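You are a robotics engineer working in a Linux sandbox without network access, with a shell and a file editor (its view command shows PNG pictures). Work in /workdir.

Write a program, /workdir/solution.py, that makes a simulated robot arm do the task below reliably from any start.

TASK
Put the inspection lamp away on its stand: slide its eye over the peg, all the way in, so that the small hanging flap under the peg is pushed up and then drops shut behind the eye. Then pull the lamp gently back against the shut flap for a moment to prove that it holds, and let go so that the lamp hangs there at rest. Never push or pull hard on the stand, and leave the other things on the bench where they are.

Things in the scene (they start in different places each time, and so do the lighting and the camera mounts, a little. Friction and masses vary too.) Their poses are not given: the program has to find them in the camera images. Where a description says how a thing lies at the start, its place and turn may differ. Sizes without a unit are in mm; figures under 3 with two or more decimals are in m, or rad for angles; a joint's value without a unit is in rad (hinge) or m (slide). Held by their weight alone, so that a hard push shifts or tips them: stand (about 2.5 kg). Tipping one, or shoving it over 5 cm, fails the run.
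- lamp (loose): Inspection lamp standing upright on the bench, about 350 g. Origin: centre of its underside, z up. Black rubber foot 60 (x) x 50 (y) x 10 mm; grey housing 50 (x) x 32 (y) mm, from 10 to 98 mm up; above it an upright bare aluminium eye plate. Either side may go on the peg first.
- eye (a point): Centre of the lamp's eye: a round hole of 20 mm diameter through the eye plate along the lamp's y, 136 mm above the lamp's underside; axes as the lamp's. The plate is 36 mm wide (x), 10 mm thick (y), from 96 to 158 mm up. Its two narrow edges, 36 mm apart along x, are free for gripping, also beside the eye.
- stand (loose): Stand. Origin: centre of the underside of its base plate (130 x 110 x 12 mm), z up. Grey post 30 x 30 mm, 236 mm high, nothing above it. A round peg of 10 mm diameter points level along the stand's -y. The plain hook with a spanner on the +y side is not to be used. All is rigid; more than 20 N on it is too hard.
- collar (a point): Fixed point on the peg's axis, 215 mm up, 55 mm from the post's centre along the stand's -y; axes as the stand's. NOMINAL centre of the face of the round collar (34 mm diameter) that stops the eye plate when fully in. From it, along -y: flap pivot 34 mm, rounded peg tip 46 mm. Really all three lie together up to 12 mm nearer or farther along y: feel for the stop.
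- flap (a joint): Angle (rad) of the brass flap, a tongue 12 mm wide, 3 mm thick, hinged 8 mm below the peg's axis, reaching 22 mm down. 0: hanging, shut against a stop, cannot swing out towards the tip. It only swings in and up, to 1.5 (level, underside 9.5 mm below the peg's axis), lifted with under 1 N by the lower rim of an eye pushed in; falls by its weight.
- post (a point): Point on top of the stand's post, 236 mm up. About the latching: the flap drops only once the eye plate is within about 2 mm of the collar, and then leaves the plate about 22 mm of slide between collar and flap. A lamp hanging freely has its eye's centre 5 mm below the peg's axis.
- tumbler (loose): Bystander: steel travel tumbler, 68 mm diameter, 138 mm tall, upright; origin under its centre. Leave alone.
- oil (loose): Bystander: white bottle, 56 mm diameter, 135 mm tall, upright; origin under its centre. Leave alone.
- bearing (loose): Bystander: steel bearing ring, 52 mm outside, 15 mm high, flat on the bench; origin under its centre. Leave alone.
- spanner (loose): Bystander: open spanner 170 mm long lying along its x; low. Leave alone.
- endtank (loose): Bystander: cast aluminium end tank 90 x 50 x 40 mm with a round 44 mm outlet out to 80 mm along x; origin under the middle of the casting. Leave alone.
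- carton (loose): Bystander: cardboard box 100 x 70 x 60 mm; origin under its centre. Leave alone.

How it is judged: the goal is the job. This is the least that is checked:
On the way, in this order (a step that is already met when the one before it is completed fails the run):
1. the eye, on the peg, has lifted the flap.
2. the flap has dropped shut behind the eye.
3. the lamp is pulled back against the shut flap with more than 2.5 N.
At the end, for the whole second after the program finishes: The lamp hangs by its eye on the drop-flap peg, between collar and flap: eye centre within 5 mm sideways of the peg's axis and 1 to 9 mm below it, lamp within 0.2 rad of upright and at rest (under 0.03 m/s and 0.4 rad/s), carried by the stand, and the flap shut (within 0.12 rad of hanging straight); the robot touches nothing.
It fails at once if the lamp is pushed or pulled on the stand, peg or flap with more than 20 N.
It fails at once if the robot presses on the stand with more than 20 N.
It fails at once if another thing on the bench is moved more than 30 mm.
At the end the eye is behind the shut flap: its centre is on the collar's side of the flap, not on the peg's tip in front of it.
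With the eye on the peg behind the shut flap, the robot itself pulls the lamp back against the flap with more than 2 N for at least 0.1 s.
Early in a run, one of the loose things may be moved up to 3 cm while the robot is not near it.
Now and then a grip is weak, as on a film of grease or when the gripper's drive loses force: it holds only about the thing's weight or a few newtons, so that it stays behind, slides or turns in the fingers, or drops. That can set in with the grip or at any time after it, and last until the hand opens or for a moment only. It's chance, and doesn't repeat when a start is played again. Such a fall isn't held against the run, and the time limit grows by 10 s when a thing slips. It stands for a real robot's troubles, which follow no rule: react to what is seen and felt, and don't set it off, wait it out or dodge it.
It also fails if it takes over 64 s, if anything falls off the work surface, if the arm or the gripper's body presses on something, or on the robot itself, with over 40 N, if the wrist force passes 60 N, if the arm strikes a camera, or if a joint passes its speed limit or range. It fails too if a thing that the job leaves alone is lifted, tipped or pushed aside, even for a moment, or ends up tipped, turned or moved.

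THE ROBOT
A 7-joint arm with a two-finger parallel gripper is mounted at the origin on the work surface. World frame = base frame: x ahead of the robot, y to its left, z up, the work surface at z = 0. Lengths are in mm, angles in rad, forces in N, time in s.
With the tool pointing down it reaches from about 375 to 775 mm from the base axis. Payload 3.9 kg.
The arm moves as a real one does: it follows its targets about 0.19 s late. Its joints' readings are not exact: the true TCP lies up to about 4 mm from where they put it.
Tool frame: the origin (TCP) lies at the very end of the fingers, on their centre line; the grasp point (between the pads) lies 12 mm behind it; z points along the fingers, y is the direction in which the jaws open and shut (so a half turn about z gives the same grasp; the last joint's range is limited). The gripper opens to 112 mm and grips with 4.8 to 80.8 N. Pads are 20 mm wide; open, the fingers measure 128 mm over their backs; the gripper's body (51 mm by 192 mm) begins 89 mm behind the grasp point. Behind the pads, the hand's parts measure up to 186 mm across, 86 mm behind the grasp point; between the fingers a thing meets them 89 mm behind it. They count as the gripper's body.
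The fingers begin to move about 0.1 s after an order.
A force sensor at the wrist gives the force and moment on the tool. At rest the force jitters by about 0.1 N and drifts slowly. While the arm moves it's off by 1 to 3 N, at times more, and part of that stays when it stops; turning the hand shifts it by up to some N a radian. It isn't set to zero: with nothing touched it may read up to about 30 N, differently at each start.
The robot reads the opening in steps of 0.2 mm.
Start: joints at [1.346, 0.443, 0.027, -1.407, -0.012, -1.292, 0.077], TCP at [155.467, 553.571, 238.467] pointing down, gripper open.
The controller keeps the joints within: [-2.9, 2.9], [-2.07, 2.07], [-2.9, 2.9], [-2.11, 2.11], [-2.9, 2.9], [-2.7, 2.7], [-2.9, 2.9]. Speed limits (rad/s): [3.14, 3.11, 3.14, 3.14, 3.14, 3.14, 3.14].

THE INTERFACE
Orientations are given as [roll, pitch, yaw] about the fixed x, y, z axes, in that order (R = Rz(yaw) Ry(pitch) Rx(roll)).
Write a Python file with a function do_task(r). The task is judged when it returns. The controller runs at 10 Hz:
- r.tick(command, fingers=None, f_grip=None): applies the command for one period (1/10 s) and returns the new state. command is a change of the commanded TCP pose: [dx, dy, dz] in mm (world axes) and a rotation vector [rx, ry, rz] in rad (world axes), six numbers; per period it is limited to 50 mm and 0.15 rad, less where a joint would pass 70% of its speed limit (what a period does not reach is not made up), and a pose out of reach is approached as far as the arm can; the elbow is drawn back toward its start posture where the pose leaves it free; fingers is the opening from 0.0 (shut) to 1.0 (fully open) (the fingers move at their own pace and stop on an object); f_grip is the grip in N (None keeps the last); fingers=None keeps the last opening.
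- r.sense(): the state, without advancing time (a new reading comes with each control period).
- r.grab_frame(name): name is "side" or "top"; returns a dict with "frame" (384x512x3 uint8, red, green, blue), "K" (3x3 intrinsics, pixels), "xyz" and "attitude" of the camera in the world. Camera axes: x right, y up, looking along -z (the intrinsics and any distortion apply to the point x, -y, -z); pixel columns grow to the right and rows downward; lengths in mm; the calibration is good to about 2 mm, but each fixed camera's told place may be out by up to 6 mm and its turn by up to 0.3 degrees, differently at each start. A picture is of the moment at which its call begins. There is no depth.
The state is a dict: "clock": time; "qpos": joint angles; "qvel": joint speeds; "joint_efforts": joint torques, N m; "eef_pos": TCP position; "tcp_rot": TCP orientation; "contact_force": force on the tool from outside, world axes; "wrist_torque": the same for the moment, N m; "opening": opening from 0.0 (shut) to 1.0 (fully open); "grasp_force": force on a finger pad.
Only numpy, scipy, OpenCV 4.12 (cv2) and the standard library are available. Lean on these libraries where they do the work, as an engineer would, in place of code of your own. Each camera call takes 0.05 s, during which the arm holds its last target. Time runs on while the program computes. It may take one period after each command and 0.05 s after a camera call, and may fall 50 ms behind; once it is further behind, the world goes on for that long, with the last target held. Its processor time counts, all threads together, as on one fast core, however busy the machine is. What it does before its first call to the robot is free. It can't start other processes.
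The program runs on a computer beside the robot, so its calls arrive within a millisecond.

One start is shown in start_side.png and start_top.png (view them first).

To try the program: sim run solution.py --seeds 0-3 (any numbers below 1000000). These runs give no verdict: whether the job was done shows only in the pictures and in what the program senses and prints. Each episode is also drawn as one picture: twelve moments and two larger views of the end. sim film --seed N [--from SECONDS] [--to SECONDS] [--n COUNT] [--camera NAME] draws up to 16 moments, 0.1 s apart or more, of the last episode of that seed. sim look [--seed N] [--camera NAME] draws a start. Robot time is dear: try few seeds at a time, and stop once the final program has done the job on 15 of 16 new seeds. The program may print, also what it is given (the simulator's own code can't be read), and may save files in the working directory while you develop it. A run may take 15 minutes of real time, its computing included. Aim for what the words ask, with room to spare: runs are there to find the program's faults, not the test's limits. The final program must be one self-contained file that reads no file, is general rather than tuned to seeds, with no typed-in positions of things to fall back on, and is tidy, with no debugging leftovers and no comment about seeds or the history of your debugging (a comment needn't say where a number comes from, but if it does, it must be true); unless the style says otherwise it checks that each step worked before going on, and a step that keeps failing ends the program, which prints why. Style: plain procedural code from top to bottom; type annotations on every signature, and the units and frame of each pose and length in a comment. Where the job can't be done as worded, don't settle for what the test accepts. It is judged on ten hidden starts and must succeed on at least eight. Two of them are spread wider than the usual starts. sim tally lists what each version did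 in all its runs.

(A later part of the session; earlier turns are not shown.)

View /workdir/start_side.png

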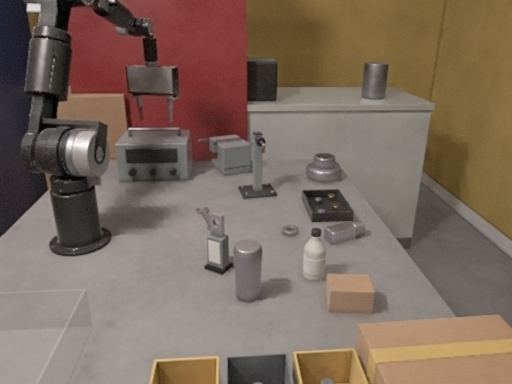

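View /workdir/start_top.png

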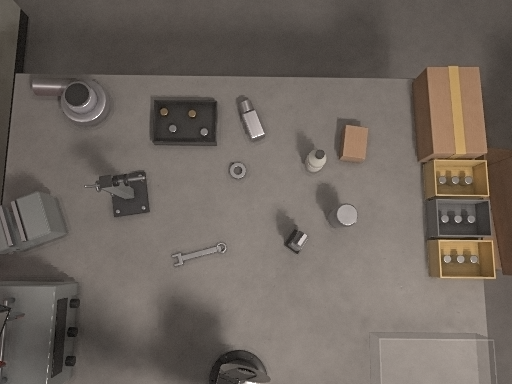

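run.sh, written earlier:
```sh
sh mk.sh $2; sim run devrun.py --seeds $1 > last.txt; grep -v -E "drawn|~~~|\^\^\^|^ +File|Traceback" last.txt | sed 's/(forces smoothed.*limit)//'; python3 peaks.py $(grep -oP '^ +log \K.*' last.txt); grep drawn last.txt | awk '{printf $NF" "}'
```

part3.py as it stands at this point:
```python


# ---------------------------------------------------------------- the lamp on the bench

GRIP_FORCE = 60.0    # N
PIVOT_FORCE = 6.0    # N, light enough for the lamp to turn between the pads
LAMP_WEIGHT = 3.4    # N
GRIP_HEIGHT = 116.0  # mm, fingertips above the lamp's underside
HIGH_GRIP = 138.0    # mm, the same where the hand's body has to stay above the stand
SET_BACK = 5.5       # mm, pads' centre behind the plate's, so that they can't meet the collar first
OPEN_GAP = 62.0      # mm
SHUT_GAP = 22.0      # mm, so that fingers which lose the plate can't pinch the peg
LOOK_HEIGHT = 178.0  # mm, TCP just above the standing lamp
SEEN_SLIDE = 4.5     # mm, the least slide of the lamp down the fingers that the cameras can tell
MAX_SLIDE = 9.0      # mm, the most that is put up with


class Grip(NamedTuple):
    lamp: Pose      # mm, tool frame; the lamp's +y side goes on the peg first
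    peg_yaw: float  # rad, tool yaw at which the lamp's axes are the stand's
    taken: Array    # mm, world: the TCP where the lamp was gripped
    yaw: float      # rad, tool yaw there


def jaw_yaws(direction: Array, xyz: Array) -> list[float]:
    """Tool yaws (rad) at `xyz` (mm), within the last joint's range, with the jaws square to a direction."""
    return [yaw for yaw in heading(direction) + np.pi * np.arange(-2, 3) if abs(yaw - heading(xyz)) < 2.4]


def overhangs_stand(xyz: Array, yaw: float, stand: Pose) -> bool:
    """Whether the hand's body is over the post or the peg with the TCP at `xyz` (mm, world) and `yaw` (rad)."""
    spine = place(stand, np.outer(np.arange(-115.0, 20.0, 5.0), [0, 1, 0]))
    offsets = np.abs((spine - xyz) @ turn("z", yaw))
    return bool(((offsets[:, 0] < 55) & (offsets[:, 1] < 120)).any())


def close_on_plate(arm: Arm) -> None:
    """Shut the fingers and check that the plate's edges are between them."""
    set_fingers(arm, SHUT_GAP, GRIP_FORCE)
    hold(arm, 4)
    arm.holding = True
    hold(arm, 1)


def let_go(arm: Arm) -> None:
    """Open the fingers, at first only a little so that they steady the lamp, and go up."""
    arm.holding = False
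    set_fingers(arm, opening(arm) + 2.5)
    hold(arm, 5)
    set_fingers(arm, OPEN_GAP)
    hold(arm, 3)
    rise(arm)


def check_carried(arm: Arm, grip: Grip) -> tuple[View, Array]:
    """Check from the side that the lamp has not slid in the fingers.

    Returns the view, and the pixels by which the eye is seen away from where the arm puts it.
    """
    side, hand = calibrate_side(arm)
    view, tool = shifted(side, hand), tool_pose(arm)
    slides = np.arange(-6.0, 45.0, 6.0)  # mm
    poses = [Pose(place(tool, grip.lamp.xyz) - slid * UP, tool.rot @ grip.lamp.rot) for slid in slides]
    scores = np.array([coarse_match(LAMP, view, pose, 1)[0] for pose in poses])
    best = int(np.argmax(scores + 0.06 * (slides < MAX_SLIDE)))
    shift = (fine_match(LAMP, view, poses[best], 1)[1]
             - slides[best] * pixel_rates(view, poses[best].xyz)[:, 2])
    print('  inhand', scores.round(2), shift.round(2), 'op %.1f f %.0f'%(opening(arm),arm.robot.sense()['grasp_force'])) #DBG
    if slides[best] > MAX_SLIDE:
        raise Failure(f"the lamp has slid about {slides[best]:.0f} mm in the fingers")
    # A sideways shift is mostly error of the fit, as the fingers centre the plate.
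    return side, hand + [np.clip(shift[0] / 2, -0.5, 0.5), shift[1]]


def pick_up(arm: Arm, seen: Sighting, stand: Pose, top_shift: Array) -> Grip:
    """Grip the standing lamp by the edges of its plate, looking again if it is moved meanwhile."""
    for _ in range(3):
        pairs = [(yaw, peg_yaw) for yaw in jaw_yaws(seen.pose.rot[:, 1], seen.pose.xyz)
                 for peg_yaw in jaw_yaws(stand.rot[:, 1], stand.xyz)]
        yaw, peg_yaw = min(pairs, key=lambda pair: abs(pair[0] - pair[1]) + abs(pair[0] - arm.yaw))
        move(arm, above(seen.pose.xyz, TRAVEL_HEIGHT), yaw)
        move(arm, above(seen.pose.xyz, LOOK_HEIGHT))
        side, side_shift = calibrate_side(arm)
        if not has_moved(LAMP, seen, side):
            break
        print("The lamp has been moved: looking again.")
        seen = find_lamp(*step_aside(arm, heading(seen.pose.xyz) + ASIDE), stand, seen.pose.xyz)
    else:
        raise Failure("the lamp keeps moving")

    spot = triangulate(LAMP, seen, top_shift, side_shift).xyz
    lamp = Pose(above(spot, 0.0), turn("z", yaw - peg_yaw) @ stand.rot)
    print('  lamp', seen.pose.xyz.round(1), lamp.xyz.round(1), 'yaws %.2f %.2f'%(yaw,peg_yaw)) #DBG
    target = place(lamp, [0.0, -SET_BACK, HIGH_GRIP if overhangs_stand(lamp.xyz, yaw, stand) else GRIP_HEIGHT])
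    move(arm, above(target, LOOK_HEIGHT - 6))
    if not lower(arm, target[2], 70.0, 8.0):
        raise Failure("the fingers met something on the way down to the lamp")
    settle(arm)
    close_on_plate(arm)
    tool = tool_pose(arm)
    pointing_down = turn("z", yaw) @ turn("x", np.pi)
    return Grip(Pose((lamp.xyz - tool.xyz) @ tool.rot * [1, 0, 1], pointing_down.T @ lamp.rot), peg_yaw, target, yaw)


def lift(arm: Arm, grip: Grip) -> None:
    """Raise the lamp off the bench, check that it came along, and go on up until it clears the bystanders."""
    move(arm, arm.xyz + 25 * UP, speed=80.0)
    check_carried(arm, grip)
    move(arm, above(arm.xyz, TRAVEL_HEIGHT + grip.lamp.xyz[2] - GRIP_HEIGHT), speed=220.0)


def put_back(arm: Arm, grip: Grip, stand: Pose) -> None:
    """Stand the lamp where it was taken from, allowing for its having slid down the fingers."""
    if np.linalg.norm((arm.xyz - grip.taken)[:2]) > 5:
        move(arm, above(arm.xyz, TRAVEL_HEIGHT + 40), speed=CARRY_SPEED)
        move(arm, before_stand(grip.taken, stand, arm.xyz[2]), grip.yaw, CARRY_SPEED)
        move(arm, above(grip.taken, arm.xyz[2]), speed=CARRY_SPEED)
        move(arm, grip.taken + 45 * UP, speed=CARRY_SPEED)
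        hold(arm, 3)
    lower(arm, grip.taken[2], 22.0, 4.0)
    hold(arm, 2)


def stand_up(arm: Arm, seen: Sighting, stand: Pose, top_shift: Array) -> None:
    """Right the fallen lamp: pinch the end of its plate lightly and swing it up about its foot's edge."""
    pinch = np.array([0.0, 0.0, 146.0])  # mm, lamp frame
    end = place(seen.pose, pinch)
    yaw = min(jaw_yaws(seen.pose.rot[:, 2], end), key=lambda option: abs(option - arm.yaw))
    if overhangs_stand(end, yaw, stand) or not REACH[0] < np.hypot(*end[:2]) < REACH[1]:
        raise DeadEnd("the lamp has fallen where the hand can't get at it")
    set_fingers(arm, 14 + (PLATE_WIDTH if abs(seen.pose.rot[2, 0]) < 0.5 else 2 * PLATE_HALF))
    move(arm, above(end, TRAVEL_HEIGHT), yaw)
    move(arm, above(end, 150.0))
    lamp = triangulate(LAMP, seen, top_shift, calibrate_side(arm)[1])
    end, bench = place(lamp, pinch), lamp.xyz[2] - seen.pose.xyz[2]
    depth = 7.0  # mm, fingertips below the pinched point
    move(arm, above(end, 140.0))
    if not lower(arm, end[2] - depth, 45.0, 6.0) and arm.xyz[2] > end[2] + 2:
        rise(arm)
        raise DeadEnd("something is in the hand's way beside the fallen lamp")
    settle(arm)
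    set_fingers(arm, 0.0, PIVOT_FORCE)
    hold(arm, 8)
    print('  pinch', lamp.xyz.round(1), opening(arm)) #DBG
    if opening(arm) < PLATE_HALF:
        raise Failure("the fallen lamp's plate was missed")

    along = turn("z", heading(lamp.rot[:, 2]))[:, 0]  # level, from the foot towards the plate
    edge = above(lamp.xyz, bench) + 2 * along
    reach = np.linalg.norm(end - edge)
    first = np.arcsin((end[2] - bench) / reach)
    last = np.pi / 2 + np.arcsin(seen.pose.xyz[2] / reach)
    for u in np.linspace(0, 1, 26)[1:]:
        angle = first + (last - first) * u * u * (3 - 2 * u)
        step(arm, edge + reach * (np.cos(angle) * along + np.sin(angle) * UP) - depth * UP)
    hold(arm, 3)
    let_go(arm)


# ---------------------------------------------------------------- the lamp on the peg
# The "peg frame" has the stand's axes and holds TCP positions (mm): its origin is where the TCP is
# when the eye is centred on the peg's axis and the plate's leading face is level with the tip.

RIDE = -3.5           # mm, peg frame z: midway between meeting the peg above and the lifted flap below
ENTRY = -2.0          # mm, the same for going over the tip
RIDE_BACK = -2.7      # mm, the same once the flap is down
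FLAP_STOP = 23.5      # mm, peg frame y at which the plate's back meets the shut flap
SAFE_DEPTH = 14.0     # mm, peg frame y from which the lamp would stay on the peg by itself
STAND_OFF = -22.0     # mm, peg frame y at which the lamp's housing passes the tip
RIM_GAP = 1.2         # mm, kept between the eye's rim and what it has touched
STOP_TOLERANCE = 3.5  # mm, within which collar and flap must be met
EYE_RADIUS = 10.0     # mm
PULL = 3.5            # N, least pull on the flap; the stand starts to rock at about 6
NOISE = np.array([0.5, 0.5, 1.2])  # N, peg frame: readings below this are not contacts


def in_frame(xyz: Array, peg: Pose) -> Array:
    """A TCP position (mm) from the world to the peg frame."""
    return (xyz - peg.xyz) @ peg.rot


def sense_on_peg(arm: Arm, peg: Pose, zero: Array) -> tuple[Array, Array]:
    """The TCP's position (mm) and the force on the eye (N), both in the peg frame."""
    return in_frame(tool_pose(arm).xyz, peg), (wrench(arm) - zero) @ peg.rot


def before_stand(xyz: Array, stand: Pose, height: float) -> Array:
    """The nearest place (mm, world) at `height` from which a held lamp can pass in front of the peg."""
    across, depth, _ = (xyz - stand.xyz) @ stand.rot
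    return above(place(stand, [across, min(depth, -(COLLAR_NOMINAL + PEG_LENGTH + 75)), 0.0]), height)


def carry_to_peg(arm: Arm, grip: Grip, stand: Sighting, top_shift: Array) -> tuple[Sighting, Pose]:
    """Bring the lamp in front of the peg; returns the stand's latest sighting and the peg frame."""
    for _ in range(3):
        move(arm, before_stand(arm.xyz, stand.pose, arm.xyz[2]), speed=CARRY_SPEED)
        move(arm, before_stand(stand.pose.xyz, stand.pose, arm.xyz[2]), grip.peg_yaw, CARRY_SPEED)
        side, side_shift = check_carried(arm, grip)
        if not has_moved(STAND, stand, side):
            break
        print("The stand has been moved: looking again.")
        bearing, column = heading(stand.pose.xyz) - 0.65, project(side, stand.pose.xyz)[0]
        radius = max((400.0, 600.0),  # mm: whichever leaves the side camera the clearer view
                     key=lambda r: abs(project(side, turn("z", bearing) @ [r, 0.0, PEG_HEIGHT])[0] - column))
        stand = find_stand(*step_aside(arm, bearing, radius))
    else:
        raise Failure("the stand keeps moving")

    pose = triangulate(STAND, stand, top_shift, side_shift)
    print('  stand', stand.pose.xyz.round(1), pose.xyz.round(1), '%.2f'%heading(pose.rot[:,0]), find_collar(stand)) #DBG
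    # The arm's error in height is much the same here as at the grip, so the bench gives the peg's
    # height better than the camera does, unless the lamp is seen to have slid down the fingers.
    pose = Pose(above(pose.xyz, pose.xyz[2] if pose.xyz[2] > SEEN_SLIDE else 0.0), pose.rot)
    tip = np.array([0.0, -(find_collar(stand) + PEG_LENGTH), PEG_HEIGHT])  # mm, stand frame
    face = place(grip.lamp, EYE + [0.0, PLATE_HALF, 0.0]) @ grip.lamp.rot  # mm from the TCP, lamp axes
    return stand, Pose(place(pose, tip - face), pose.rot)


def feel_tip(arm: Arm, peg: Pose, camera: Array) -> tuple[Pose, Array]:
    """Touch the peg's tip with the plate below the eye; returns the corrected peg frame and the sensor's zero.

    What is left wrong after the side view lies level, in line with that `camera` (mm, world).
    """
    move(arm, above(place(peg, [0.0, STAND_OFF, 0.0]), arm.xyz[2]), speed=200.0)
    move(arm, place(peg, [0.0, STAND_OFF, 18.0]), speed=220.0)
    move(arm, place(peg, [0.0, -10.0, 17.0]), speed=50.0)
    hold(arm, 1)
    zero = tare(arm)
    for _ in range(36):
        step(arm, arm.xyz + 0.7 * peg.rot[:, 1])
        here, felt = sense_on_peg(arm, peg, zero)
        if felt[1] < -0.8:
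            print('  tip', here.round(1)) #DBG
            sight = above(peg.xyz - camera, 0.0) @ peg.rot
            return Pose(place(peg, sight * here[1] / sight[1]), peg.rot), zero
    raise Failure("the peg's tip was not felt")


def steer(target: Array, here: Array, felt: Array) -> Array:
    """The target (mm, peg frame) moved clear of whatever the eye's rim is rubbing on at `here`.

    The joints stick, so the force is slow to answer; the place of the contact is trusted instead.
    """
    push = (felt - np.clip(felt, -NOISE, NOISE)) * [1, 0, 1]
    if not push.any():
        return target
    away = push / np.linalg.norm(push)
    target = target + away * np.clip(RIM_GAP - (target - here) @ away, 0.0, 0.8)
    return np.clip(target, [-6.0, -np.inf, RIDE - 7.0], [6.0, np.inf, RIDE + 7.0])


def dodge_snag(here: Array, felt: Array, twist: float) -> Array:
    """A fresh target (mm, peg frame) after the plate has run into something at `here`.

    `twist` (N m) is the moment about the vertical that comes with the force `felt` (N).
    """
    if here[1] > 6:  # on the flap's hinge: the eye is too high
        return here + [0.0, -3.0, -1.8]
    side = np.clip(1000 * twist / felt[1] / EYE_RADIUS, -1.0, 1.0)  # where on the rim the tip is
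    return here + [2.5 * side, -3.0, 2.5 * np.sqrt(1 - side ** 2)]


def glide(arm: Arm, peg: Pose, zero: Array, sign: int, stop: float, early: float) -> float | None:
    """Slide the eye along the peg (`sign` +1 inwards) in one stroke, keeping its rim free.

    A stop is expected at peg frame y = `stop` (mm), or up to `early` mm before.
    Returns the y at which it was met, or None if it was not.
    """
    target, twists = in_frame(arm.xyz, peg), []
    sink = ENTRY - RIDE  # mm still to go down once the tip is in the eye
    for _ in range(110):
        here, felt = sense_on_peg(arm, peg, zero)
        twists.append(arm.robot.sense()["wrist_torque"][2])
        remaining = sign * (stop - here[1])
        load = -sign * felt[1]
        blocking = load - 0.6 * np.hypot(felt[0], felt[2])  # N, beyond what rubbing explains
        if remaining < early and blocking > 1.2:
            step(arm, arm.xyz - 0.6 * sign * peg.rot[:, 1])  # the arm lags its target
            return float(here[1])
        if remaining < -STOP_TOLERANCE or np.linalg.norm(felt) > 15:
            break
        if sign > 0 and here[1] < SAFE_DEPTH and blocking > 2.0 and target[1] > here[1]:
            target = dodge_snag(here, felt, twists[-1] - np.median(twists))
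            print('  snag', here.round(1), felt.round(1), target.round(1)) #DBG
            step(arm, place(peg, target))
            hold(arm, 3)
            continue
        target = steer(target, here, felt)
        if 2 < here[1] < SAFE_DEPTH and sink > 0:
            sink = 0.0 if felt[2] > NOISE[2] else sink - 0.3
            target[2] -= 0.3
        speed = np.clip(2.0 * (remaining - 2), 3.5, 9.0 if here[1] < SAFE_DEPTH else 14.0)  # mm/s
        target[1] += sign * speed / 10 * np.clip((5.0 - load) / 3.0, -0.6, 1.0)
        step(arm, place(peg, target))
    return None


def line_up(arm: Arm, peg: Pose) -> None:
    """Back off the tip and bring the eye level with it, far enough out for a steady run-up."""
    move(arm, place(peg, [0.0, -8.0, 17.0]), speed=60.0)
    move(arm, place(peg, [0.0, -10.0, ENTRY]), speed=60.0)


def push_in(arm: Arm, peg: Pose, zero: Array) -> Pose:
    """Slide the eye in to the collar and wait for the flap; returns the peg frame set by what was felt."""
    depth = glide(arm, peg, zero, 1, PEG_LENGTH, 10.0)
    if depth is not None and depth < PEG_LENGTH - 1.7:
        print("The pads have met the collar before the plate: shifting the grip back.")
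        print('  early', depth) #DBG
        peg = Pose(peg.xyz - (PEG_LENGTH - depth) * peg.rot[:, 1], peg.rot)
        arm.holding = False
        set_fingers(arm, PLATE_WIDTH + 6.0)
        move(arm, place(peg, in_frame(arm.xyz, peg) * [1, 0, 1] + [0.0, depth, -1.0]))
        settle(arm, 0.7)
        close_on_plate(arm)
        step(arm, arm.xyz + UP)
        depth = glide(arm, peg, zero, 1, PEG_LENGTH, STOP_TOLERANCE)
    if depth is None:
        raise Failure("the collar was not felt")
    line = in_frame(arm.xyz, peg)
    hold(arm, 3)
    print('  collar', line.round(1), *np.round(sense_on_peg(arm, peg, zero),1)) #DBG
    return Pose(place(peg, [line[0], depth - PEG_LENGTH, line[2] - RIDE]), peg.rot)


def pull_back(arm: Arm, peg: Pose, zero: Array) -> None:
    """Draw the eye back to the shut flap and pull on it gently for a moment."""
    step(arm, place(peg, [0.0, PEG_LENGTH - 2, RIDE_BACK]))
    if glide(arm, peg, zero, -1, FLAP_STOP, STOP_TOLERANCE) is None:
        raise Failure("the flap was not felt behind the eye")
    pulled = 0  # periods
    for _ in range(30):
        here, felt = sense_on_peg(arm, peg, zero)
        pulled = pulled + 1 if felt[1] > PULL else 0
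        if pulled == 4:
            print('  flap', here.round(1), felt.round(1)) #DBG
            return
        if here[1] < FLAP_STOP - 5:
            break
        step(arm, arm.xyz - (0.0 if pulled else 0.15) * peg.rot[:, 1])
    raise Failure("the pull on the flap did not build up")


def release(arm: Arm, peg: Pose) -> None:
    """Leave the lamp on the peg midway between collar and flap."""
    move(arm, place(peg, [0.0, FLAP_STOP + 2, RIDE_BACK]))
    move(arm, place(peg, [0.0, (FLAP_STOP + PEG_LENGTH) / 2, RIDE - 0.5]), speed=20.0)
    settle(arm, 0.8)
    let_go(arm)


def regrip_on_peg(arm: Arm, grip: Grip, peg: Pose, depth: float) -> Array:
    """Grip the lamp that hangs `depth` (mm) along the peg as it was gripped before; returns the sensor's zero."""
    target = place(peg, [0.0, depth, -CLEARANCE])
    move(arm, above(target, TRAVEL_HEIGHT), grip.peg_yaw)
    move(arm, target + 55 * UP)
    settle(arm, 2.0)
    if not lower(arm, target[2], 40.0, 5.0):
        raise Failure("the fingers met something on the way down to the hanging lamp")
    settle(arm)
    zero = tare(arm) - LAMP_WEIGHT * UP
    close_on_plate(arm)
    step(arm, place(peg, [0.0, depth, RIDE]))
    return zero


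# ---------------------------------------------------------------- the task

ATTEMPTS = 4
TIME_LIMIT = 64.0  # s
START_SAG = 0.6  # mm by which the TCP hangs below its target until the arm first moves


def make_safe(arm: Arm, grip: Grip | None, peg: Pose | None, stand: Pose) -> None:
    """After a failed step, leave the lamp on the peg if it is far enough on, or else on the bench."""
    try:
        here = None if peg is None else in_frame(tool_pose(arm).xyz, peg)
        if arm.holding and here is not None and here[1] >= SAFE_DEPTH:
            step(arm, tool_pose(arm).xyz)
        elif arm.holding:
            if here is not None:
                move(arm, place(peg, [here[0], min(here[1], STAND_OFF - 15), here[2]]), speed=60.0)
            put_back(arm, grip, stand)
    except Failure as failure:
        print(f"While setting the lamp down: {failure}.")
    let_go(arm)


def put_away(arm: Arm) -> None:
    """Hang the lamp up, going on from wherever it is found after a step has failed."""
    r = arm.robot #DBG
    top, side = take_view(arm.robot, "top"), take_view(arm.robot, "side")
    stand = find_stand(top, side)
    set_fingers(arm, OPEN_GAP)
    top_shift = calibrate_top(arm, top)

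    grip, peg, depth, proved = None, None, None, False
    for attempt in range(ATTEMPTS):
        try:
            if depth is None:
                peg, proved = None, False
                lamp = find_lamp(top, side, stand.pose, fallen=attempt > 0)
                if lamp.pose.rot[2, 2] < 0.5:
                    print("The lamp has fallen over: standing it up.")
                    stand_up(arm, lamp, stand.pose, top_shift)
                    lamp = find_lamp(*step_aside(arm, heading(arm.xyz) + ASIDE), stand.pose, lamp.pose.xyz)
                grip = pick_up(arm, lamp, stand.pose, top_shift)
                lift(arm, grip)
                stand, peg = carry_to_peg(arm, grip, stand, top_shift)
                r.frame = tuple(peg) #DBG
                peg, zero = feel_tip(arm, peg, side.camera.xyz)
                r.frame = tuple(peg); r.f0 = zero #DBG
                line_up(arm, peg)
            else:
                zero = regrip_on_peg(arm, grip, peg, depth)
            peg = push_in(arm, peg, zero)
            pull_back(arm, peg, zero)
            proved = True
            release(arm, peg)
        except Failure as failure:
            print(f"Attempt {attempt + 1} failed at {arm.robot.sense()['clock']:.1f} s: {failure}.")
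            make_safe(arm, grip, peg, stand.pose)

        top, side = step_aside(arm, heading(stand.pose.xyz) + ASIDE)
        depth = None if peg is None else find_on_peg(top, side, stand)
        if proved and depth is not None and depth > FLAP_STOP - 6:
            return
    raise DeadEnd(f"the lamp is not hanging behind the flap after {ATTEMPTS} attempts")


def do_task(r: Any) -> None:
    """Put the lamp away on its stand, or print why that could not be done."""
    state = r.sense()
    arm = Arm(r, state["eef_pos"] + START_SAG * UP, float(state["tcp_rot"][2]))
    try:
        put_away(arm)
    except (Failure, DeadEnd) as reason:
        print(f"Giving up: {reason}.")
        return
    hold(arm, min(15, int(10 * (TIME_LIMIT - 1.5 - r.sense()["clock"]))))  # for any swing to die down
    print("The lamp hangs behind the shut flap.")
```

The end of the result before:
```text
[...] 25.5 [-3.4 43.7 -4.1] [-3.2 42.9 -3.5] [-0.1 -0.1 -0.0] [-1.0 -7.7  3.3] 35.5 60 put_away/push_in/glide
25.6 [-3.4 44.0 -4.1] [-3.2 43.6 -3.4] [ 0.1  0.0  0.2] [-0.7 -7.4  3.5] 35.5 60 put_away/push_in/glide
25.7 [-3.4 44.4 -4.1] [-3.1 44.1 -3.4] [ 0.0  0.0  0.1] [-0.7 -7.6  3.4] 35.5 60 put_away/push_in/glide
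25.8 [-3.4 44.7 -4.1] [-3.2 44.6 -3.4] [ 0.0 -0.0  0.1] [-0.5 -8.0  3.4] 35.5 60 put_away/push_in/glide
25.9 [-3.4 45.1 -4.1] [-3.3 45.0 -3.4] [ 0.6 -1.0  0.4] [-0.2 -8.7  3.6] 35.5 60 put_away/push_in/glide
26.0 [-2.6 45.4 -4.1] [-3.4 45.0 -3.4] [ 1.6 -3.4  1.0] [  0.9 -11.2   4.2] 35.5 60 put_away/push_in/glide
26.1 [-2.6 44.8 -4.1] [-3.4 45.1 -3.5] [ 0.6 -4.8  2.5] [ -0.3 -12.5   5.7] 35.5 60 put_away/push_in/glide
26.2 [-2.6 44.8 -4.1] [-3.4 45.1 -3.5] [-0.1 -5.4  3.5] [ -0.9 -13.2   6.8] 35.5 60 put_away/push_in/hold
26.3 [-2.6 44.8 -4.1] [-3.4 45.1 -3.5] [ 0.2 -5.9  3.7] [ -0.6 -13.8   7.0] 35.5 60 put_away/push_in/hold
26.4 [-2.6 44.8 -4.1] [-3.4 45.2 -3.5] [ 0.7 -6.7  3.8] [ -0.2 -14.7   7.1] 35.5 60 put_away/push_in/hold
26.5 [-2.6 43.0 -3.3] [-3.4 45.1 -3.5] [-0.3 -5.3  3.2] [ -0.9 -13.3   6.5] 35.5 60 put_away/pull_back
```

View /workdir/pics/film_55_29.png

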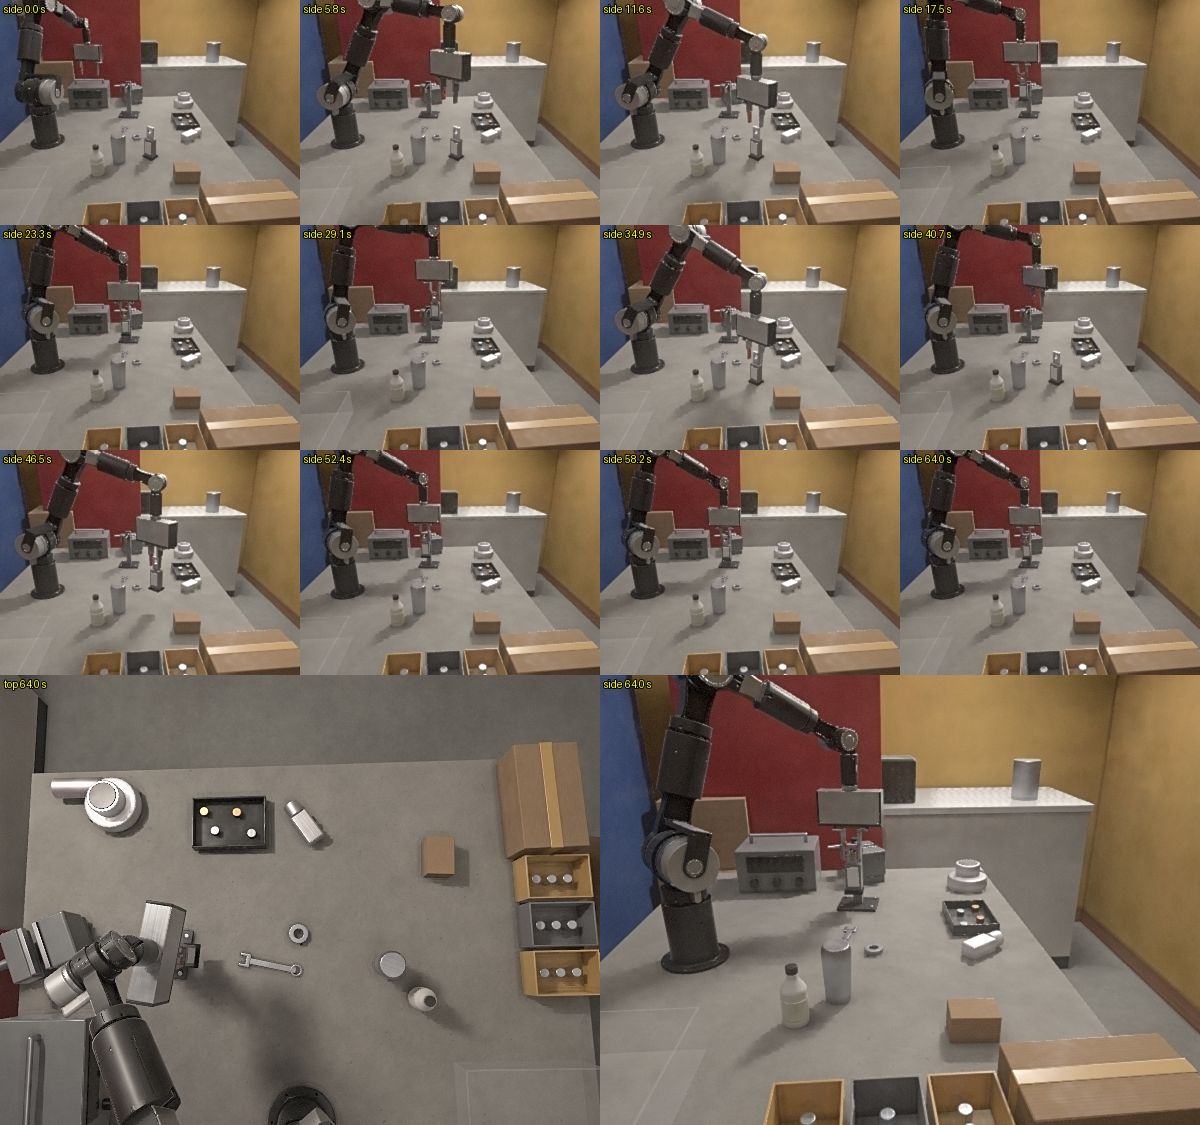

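```bash
cd /workdir && cat > t19.py <<'E'
import glob,pickle,numpy as np,os
np.set_printoptions(precision=1,suppress=True,linewidth=220)
for f in sorted(glob.glob('data/r[0-9]*.pkl'),key=os.path.getmtime):
    d=pickle.load(open(f,'rb'));L=d['log']
    if d['frame'] is None or d['f0'] is None: continue
    o,R=d['frame']
    t1=[l for l in L if 'feel_tip' in l['tag']][-1]['clock']
    P=[l for l in L if ('push_in' in l['tag'] or 'pull_back' in l['tag']) and l['clock']>t1]
    if not P: continue
    p=np.array([(l['eef_pos']-o)@R for l in P])
    F=np.array([(np.array([-l['wrist_torque'][1]/.205,l['wrist_torque'][0]/.205,l['contact_force'][2]])-d['f0'])@R for l in P])
    T=np.array([l['wrist_torque'][2] for l in P])*1000
    k=np.argmax(p[:,1]>10); z=np.median(T[max(k-15,0):k]); e=np.argmax(p[:,1]>14)
    print(f[5:-4].ljust(11),'sd %.1f'%T[k-12:k-2].std(),'xz',p[k,[0,2]],'x end %.1f'%p[np.argmax(p[:,1]>40),0],'Fy',F[k:e,1][:7],'Fx',F[k:e,0][:7],'Tz',(T[k:e]-z)[:7].round())
E
python3 t19.py
```

```text
r3923_-363  sd 5.9 xz [ 0.3 -3. ] x end -0.5 Fy [-1.4 -2.3 -2.2 -1.9 -1.7 -1.5 -1.4] Fx [ 0.4  0.6  0.8  0.4 -0.4 -0.4 -0.2] Tz [ -3.  -3.  -6. -13.   0. -12.   0.]
r3562_-352  sd 5.5 xz [ 0.1 -2.9] x end 0.1 Fy [-0.1 -0.9 -1.3 -1.6 -1.8] Fx [-0.   0.   0.  -0.1 -0.2] Tz [ -5. -13.  -7.  -2.   4.]
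r3651_-103  sd 9.9 xz [ 0.1 -2.8] x end 0.1 Fy [-0.7 -1.2 -1.5 -1.4 -0.6] Fx [-0.1  0.  -0.  -0.2 -0.1] Tz [-2.  2.  3. -3. -3.]
r3871_-137  sd 6.3 xz [ 0.3 -2.9] x end 0.2 Fy [-0.4 -0.6 -0.8 -0.9 -1.1] Fx [0.1 0.1 0.2 0.  0.1] Tz [  4. -11.  -7.   5.   0.]
r3920_-319  sd 5.4 xz [-0.1 -2.9] x end 0.1 Fy [-0.4 -0.6 -0.7 -0.9 -0.9] Fx [ 0.1  0.1  0.1 -0.1 -0.3] Tz [-4. -1.  5.  8.  7.]
r3520_-316  sd 8.2 xz [-0.7 -3.5] x end -1.7 Fy [-2.5 -3.3 -3.7 -2.3 -2.3 -1.9 -1.9] Fx [ 1.5  1.5  0.6 -0.  -0.  -0.8 -1.6] Tz [ 1. -4.  6. 15. 16. 14. 28.]
r3655_-228  sd 5.7 xz [-0. -4.] x end -0.1 Fy [-0.  -0.2 -0.  -0.1  0.2 -0.5 -0.7] Fx [ 0.   0.  -0.1 -0.  -0.  -0.  -0. ] Tz [ 2.  0. -5.  7.  4.  8.  8.]
r3748_-155  sd 4.9 xz [ 0.1 -2.9] x end 0.8 Fy [-0.3 -0.6 -0.8 -1.  -1.1] Fx [0.1 0.1 0.2 0.2 0.4] Tz [-20. -21. -17. -26. -14.]
r3621_-303  sd 7.1 xz [ 0.1 -0.6] x end 0.0 Fy [-0.3 -0.4 -0.5 -0.7] Fx [-0.   0.1  0.1  0.1] Tz [-11. -11. -14.  -6.]
r3863_-226  sd 3.1 xz [ 0.4 -3.5] x end 0.2 Fy [-0.1 -0.6 -0.7 -0.9 -1.1] Fx [0.  0.1 0.2 0.3 0.2] Tz [-1. -6. -5.  0. -9.]
r3932_-104  sd 9.0 xz [ 0.1 -3.5] x end 0.3 Fy [-0.7 -1.1 -1.4 -1.7 -1.6] Fx [0.1 0.2 0.1 0.1 0.1] Tz [ -8. -15. -15. -10.  -5.]
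r3875_-53   sd 6.8 xz [ 0.1 -3.5] x end -2.8 Fy [-0.9 -1.6 -2.3 -2.4 -2.4] Fx [-0.1 -0.1 -0.3 -1.3 -1.8] Tz [-7. 15. 22. 33. 25.]
r3758_-395  sd 5.1 xz [-0.  -2.1] x end 0.0 Fy [-0.2 -0.4 -0.5 -0.7 -0.8] Fx [ 0.   0.1  0.1  0.  -0. ] Tz [ 5. -3. -7. -9. -3.]
r3870_-60   sd 4.9 xz [ 0.1 -3.4] x end 2.0 Fy [-0.1 -1.4 -2.1 -2.7 -3.8 -5.4] Fx [0.  0.3 0.3 0.2 0.2 0.3] Tz [-14. -18. -21. -21. -26. -53.]
r3779_-187  sd 8.1 xz [ 0.3 -2. ] x end 0.0 Fy [-0.3 -0.5 -0.5 -1. ] Fx [-0.  -0.1 -0.1  0.2] Tz [ 1. 14.  3. -7.]
r3661_-62   sd 3.9 xz [ 0.3 -3.5] x end 0.3 Fy [-0.  -0.3 -0.4 -0.5 -0.6] Fx [0.  0.1 0.1 0.  0.1] Tz [ 2. -0. -3.  1.  3.]
r3869_-290  sd 4.2 xz [ 0.1 -3.4] x end 2.9 Fy [-0.1 -1.1 -2.1 -2.8 -3.5 -4.6] Fx [-0.   0.1  0.2  0.2  0.1  0. ] Tz [ -4.  -5.  -9. -26. -35. -34.]
r3597_-344  sd 6.0 xz [ 0.  -3.4] x end -0.7 Fy [-0.3 -0.5 -0.6 -0.8 -0.9] Fx [-0.1 -0.3 -0.5 -0.5 -0.1] Tz [-11.  -1.  11.   9.  10.]
r3772_-24   sd 11.3 xz [-0.1 -2.5] x end -2.0 Fy [-0.7 -0.4 -0.7 -0.6 -0.8] Fx [-0.5  0.   0.   0.  -0.1] Tz [  2.   0. -11.  -6. -15.]
r3627_-373  sd 5.8 xz [ 0.2 -3.4] x end 0.3 Fy [-0.3 -0.6 -0.8 -1.  -1.1] Fx [0.  0.1 0.2 0.2 0.2] Tz [ 6.  4.  1. -1. -4.]
r3917_-96   sd 6.6 xz [ 0.  -3.6] x end -0.6 Fy [-0.1 -0.8 -1.  -1.2 -1.5] Fx [ 0.3 -0.1 -0.2 -0.4 -0.6] Tz [-2. 14. -5.  0.  1.]
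r3887_-299  sd 3.6 xz [ 0.  -3.4] x end -3.2 Fy [-0.  -1.  -1.8 -2.4 -3.2 -3.9] Fx [ 0.  -0.  -0.1  0.2  0.1  0.7] Tz [ 4. 20. 24. 25. 32. 26.]
r3911_-387  sd 5.6 xz [ 0.1 -3.5] x end 1.7 Fy [-0.9 -1.2 -2.  -2.6 -1.4 -0.7 -0.6] Fx [-0.3 -0.2 -0.1 -0.2  1.5  1.1  0.5] Tz [-14.  -6. -23. -16. -29. -29. -11.]
```

```bash
cd /workdir && python3 - <<'E'
s=open('part3.py').read()
def rep(a,b):
    global s
    assert s.count(a)==1,a
    s=s.replace(a,b)
rep('''    # A sideways shift is mostly error of the fit, as the fingers centre the plate.
    return side, hand + [np.clip(shift[0] / 2, -0.5, 0.5), shift[1]]''','''    return side, hand + shift * [0, 1]  # sideways, the fingers centre the plate''')
old=s[s.index('def dodge_snag'):s.index('def line_up')]
new='''def dodge_snag(here: Array, side: float) -> Array:
    """A fresh target (mm, peg frame) after the plate has run into something at `here`.

    `side` says where on the rim that is, from -1 to +1 along the peg frame's x.
    """
    upward = 2.5 if here[1] < FLAP_ZONE else -1.2  # mm: over the tip, or under the flap's hinge
    return here + [2.0 * side, -3.0, upward * (1 - abs(side))]


def glide(arm: Arm, peg: Pose, zero: Array, sign: int, stop: float, early: float) -> float | None:
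    """Slide the eye along the peg (`sign` +1 inwards) in one stroke, keeping its rim free.

    A stop is expected at peg frame y = `stop` (mm), or up to `early` mm before.
    Returns the y at which it was met, or None if it was not.
    """
    target, twists = in_frame(arm.xyz, peg), []
    sink = ENTRY - RIDE  # mm still to go down once the tip is in the eye
    for _ in range(110):
        here, felt = sense_on_peg(arm, peg, zero)
        twists.append(1000 * arm.robot.sense()["wrist_torque"][2])  # N mm, about the vertical
        remaining = sign * (stop - here[1])
        load = -sign * felt[1]
        blocking = load - 0.6 * np.hypot(felt[0], felt[2])  # N, beyond what rubbing explains
        if remaining < early and blocking > 1.2:
            step(arm, arm.xyz - 0.6 * sign * peg.rot[:, 1])  # the arm lags its target
            return float(here[1])
        if remaining < -STOP_TOLERANCE or np.linalg.norm(felt) > 15:
            break
        if sign > 0 and here[1] < SAFE_DEPTH and blocking > 1.3:
            twist = np.mean(twists[-2:]) - np.median(twists[-20:])
            side = np.clip(twist / felt[1] / RIM_LEVER, -1.0, 1.0)
            if blocking > (2.0 if here[1] < FLAP_ZONE else 4.3) and target[1] > here[1]:
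                target = dodge_snag(here, side)
                print('  snag', here.round(1), felt.round(1), target.round(1)) #DBG
                step(arm, place(peg, target))
                hold(arm, 2)
                continue
            felt[0] += side  # an eye that is off centre meets a corner of the flap, close to the hinge
        target = steer(target, here, felt)
        if 2 < here[1] < SAFE_DEPTH and sink > 0:
            sink = 0.0 if felt[2] > NOISE[2] else sink - 0.3
            target[2] -= 0.3
        speed = np.clip(2.0 * (remaining - 2), 3.5, 9.0 if here[1] < SAFE_DEPTH else 14.0)  # mm/s
        target[1] += sign * speed / 10 * np.clip((5.5 - load) / 3.5, -0.6, 1.0)
        step(arm, place(peg, target))
    return None


'''
s=s.replace(old,new)
rep('''EYE_RADIUS = 10.0     # mm
''','''RIM_LEVER = 8.0       # mm off the eye's centre line at which a contact counts as wholly sideways
''')
rep('''FLAP_STOP = 23.5 ''','''FLAP_ZONE = 6.0       # mm, peg frame y beyond which the tip is in the eye and the flap comes next
FLAP_STOP = 23.5 ''')
old=s[s.index('def make_safe'):s.index('def put_away')]
new='''def make_safe(arm: Arm, grip: Grip | None, peg: Pose | None, stand: Pose, keep: bool) -> None:
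    """After a failed step, leave the lamp on the peg if it is far enough on, or else on the bench.

    With `keep`, a lamp that is drawn back off the peg stays in the hand for another go.
    """
    try:
        here = None if peg is None else in_frame(tool_pose(arm).xyz, peg)
        if arm.holding and here is not None and here[1] >= SAFE_DEPTH:
            step(arm, tool_pose(arm).xyz)
        elif arm.holding:
            if here is not None:
                move(arm, place(peg, [here[0], min(here[1], STAND_OFF - 15), here[2]]), speed=60.0)
                if keep:
                    rise(arm)
                    return
            put_back(arm, grip, stand)
    except Failure as failure:
        print(f"While setting the lamp down: {failure}.")
    let_go(arm)


def fetch(arm: Arm, lamp: Sighting, stand: Pose, top_shift: Array) -> Grip:
    """Take hold of the sighted lamp on the bench, standing it up first if it has fallen."""
    if lamp.pose.rot[2, 2] < 0.5:
        print("The lamp has fallen over: standing it up.")
        stand_up(arm, lamp, stand, top_shift)
        lamp = find_lamp(*step_aside(arm, heading(arm.xyz) + ASIDE), stand, lamp.pose.xyz)
    return pick_up(arm, lamp, stand, top_shift)


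'''
s=s.replace(old,new)
old=s[s.index("                lamp = find_lamp(top, side, stand.pose, fallen"):s.index("                stand, peg = carry_to_peg")]
new='''                if not arm.holding:
                    grip = fetch(arm, find_lamp(top, side, stand.pose, fallen=attempt > 0), stand.pose, top_shift)
                    lift(arm, grip)
'''
s=s.replace(old,new)
rep('''            make_safe(arm, grip, peg, stand.pose)
''','''            make_safe(arm, grip, peg, stand.pose, keep=attempt == 0)
            if arm.holding:
                continue
''')
open('part3.py','w').write(s)
E
sh run.sh 19,28,29,30 | grep -v -E "^ +(hand|found|printed|stands)"
```

```text
seed 19: ran (36.15 s, 1.9 s of it while the program computed)
  peaks : {'wrist_N': 16.24, 'joint_speed': 0.35}
      lamp [ 546.3 -107.3    0. ] [ 544.1 -113.6    0. ] yaws 1.44 1.28
      inhand [0.26 0.26 0.22 0.2  0.14 0.14 0.09 0.04 0.07] [-0.65 -0.36] op 35.5 f 60
      inhand [0.3  0.3  0.22 0.12 0.05 0.06 0.06 0.05 0.05] [ 1.78 -0.65] op 35.5 f 60
    The stand has been moved: looking again.
      inhand [0.35 0.35 0.23 0.13 0.04 0.05 0.05 0.05 0.04] [ 0.45 -0.61] op 35.5 f 60
      stand [438.4 183.6   0. ] [435.9 180.1  -1.9] -0.31 50.0
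      tip [ 0.5  0.1 17. ]
      collar [-1.9 44.4 -3.5] [-2.2 45.3 -3.5] [ 4.  -6.3  2.4]
      flap [ 1.  24.1 -2.7] [0.1 5.5 0.7]
      onpeg 0.37 [ 0.9 35.   0. ]
    The lamp hangs behind the shut flap.
    END t=34.9
    log 3887_-299
seed 28: ran (41.75 s, 4.2 s of it while the program computed)
  peaks : {'wrist_N': 14.64, 'joint_speed': 0.44}
    The lamp has been moved: looking again.
      lamp [495.5 -70.3   0. ] [502.9 -73.4   0. ] yaws -0.41 -1.91
      inhand [0.2  0.2  0.16 0.13 0.12 0.08 0.07 0.05 0.05] [ 0.06 -1.08] op 35.3 f 60
      inhand [0.39 0.37 0.19 0.11 0.07 0.09 0.12 0.12 0.07] [ 0.62 -1.86] op 35.3 f 60
      stand [597.9 210.    0. ] [597.6 208.9  -2.2] -0.34 45.0
      tip [ 0.4 -2.1 17. ]
      collar [ 1.7 45.6 -3.5] [ 1.7 45.3 -3.5] [-0.1 -4.   1.1]
      flap [ 0.8 24.  -2.2] [ 0.3  3.6 -1.2]
      onpeg 0.41 [ 2.2 36.5  0. ]
    The lamp hangs behind the shut flap.
    END t=40.5
    log 3869_-290
seed 29: ran (37.41 s, 0.86 s of it while the program computed)
  peaks : {'wrist_N': 8.94, 'joint_speed': 0.31}
    The lamp has been moved: looking again.
      lamp [ 562.4 -198.6    0. ] [ 560.9 -197.6    0. ] yaws 0.75 1.41
      inhand [0.26 0.29 0.27 0.16 0.04 0.05 0.04 0.04 0.05] [-0.1  -0.43] op 35.5 f 60
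      inhand [0.22 0.22 0.18 0.11 0.11 0.06 0.06 0.11 0.12] [ 2.56 -0.72] op 35.5 f 60
      stand [429.  344.1   0. ] [431.8 345.9  -2.8] -0.16 48.0
      tip [ 0.1  0.  17. ]
      collar [ 0.  44.8 -3.5] [-0.4 45.2 -3.5] [ 2.5 -5.6  1.5]
      flap [ 0.8 24.4 -2.5] [-1.1  5.1 -2.2]
      onpeg 0.37 [ 0.2 36.6  0. ]
    The lamp hangs behind the shut flap.
    END t=36.1
    log 3911_-387
seed 30: ran (37.18 s, 1.63 s of it while the program computed)
  peaks : {'wrist_N': 5.23, 'joint_speed': 0.31}
      lamp [ 399.8 -318.2    0. ] [ 406.5 -313.6    0. ] yaws 1.44 1.63
      inhand [0.23 0.27 0.28 0.2  0.18 0.1  0.07 0.02 0.04] [0.21 0.72] op 35.5 f 60
      inhand [0.4  0.4  0.26 0.17 0.09 0.11 0.12 0.08 0.08] [-0.15 -0.74] op 35.5 f 60
    The stand has been moved: looking again.
      inhand [0.4  0.4  0.25 0.15 0.11 0.09 0.1  0.1  0.06] [-0.19 -0.83] op 35.5 f 60
      stand [453.2 244.    0. ] [459.5 249.   -0.5] 0.06 60.0
      tip [ 0.3  1.8 17. ]
      collar [-1.6 44.4 -3.5] [-1.5 45.1 -3.5] [ 0.7 -2.6  0.2]
      flap [ 0.1 24.3 -2.7] [-0.4  3.7 -0. ]
      onpeg 0.32 [ 1.2 35.8  0. ]
    The lamp hangs behind the shut flap.
    END t=35.9
    log 3687_-410
4 run
3887_-299 set_fingers@1.1 calibrate_top@1.2 fetch@4.5 lift@8.3 carry_to_peg@10.2 feel_tip@16.1[0.7 2.8 2. ] line_up@19.4 push_in@20.2[4.  6.3 2.4] pull_back@26.1[3.3 5.5 1. ] release@29.4[0.6 5.5 5. ] step_aside@32.4 hold@33.5
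3869_-290 set_fingers@1.0 calibrate_top@1.1 fetch@5.7 lift@17.1 carry_to_peg@18.9 feel_tip@21.8[1.5 1.5 1.7] line_up@24.8 push_in@25.6[0.9 4.  1.1] pull_back@31.8[0.6 4.2 1.3] release@34.6[0.2 4.  4. ] step_aside@37.5 hold@39.0
3911_-387 set_fingers@0.6 calibrate_top@0.7 fetch@4.5 lift@13.1 carry_to_peg@15.1 feel_tip@17.6[1.6 1.3 1.3] line_up@20.9 push_in@21.7[2.5 5.6 1.5] pull_back@27.7[2.7 5.8 2.2] release@30.5[2.5 5.5 5.1] step_aside@33.4 hold@34.7
3687_-410 set_fingers@1.1 calibrate_top@1.2 fetch@4.8 lift@9.3 carry_to_peg@11.1 feel_tip@17.1[0.6 2.7 1.4] line_up@20.8 push_in@21.6[0.8 4.1 0.8] pull_back@27.5[0.4 3.8 0.5] release@30.3[0.4 4.1 3.4] step_aside@33.2 hold@34.5
/workdir/pics/film_59_19.png /workdir/pics/film_59_28.png /workdir/pics/film_59_29.png /workdir/pics/film_59_30.png
```

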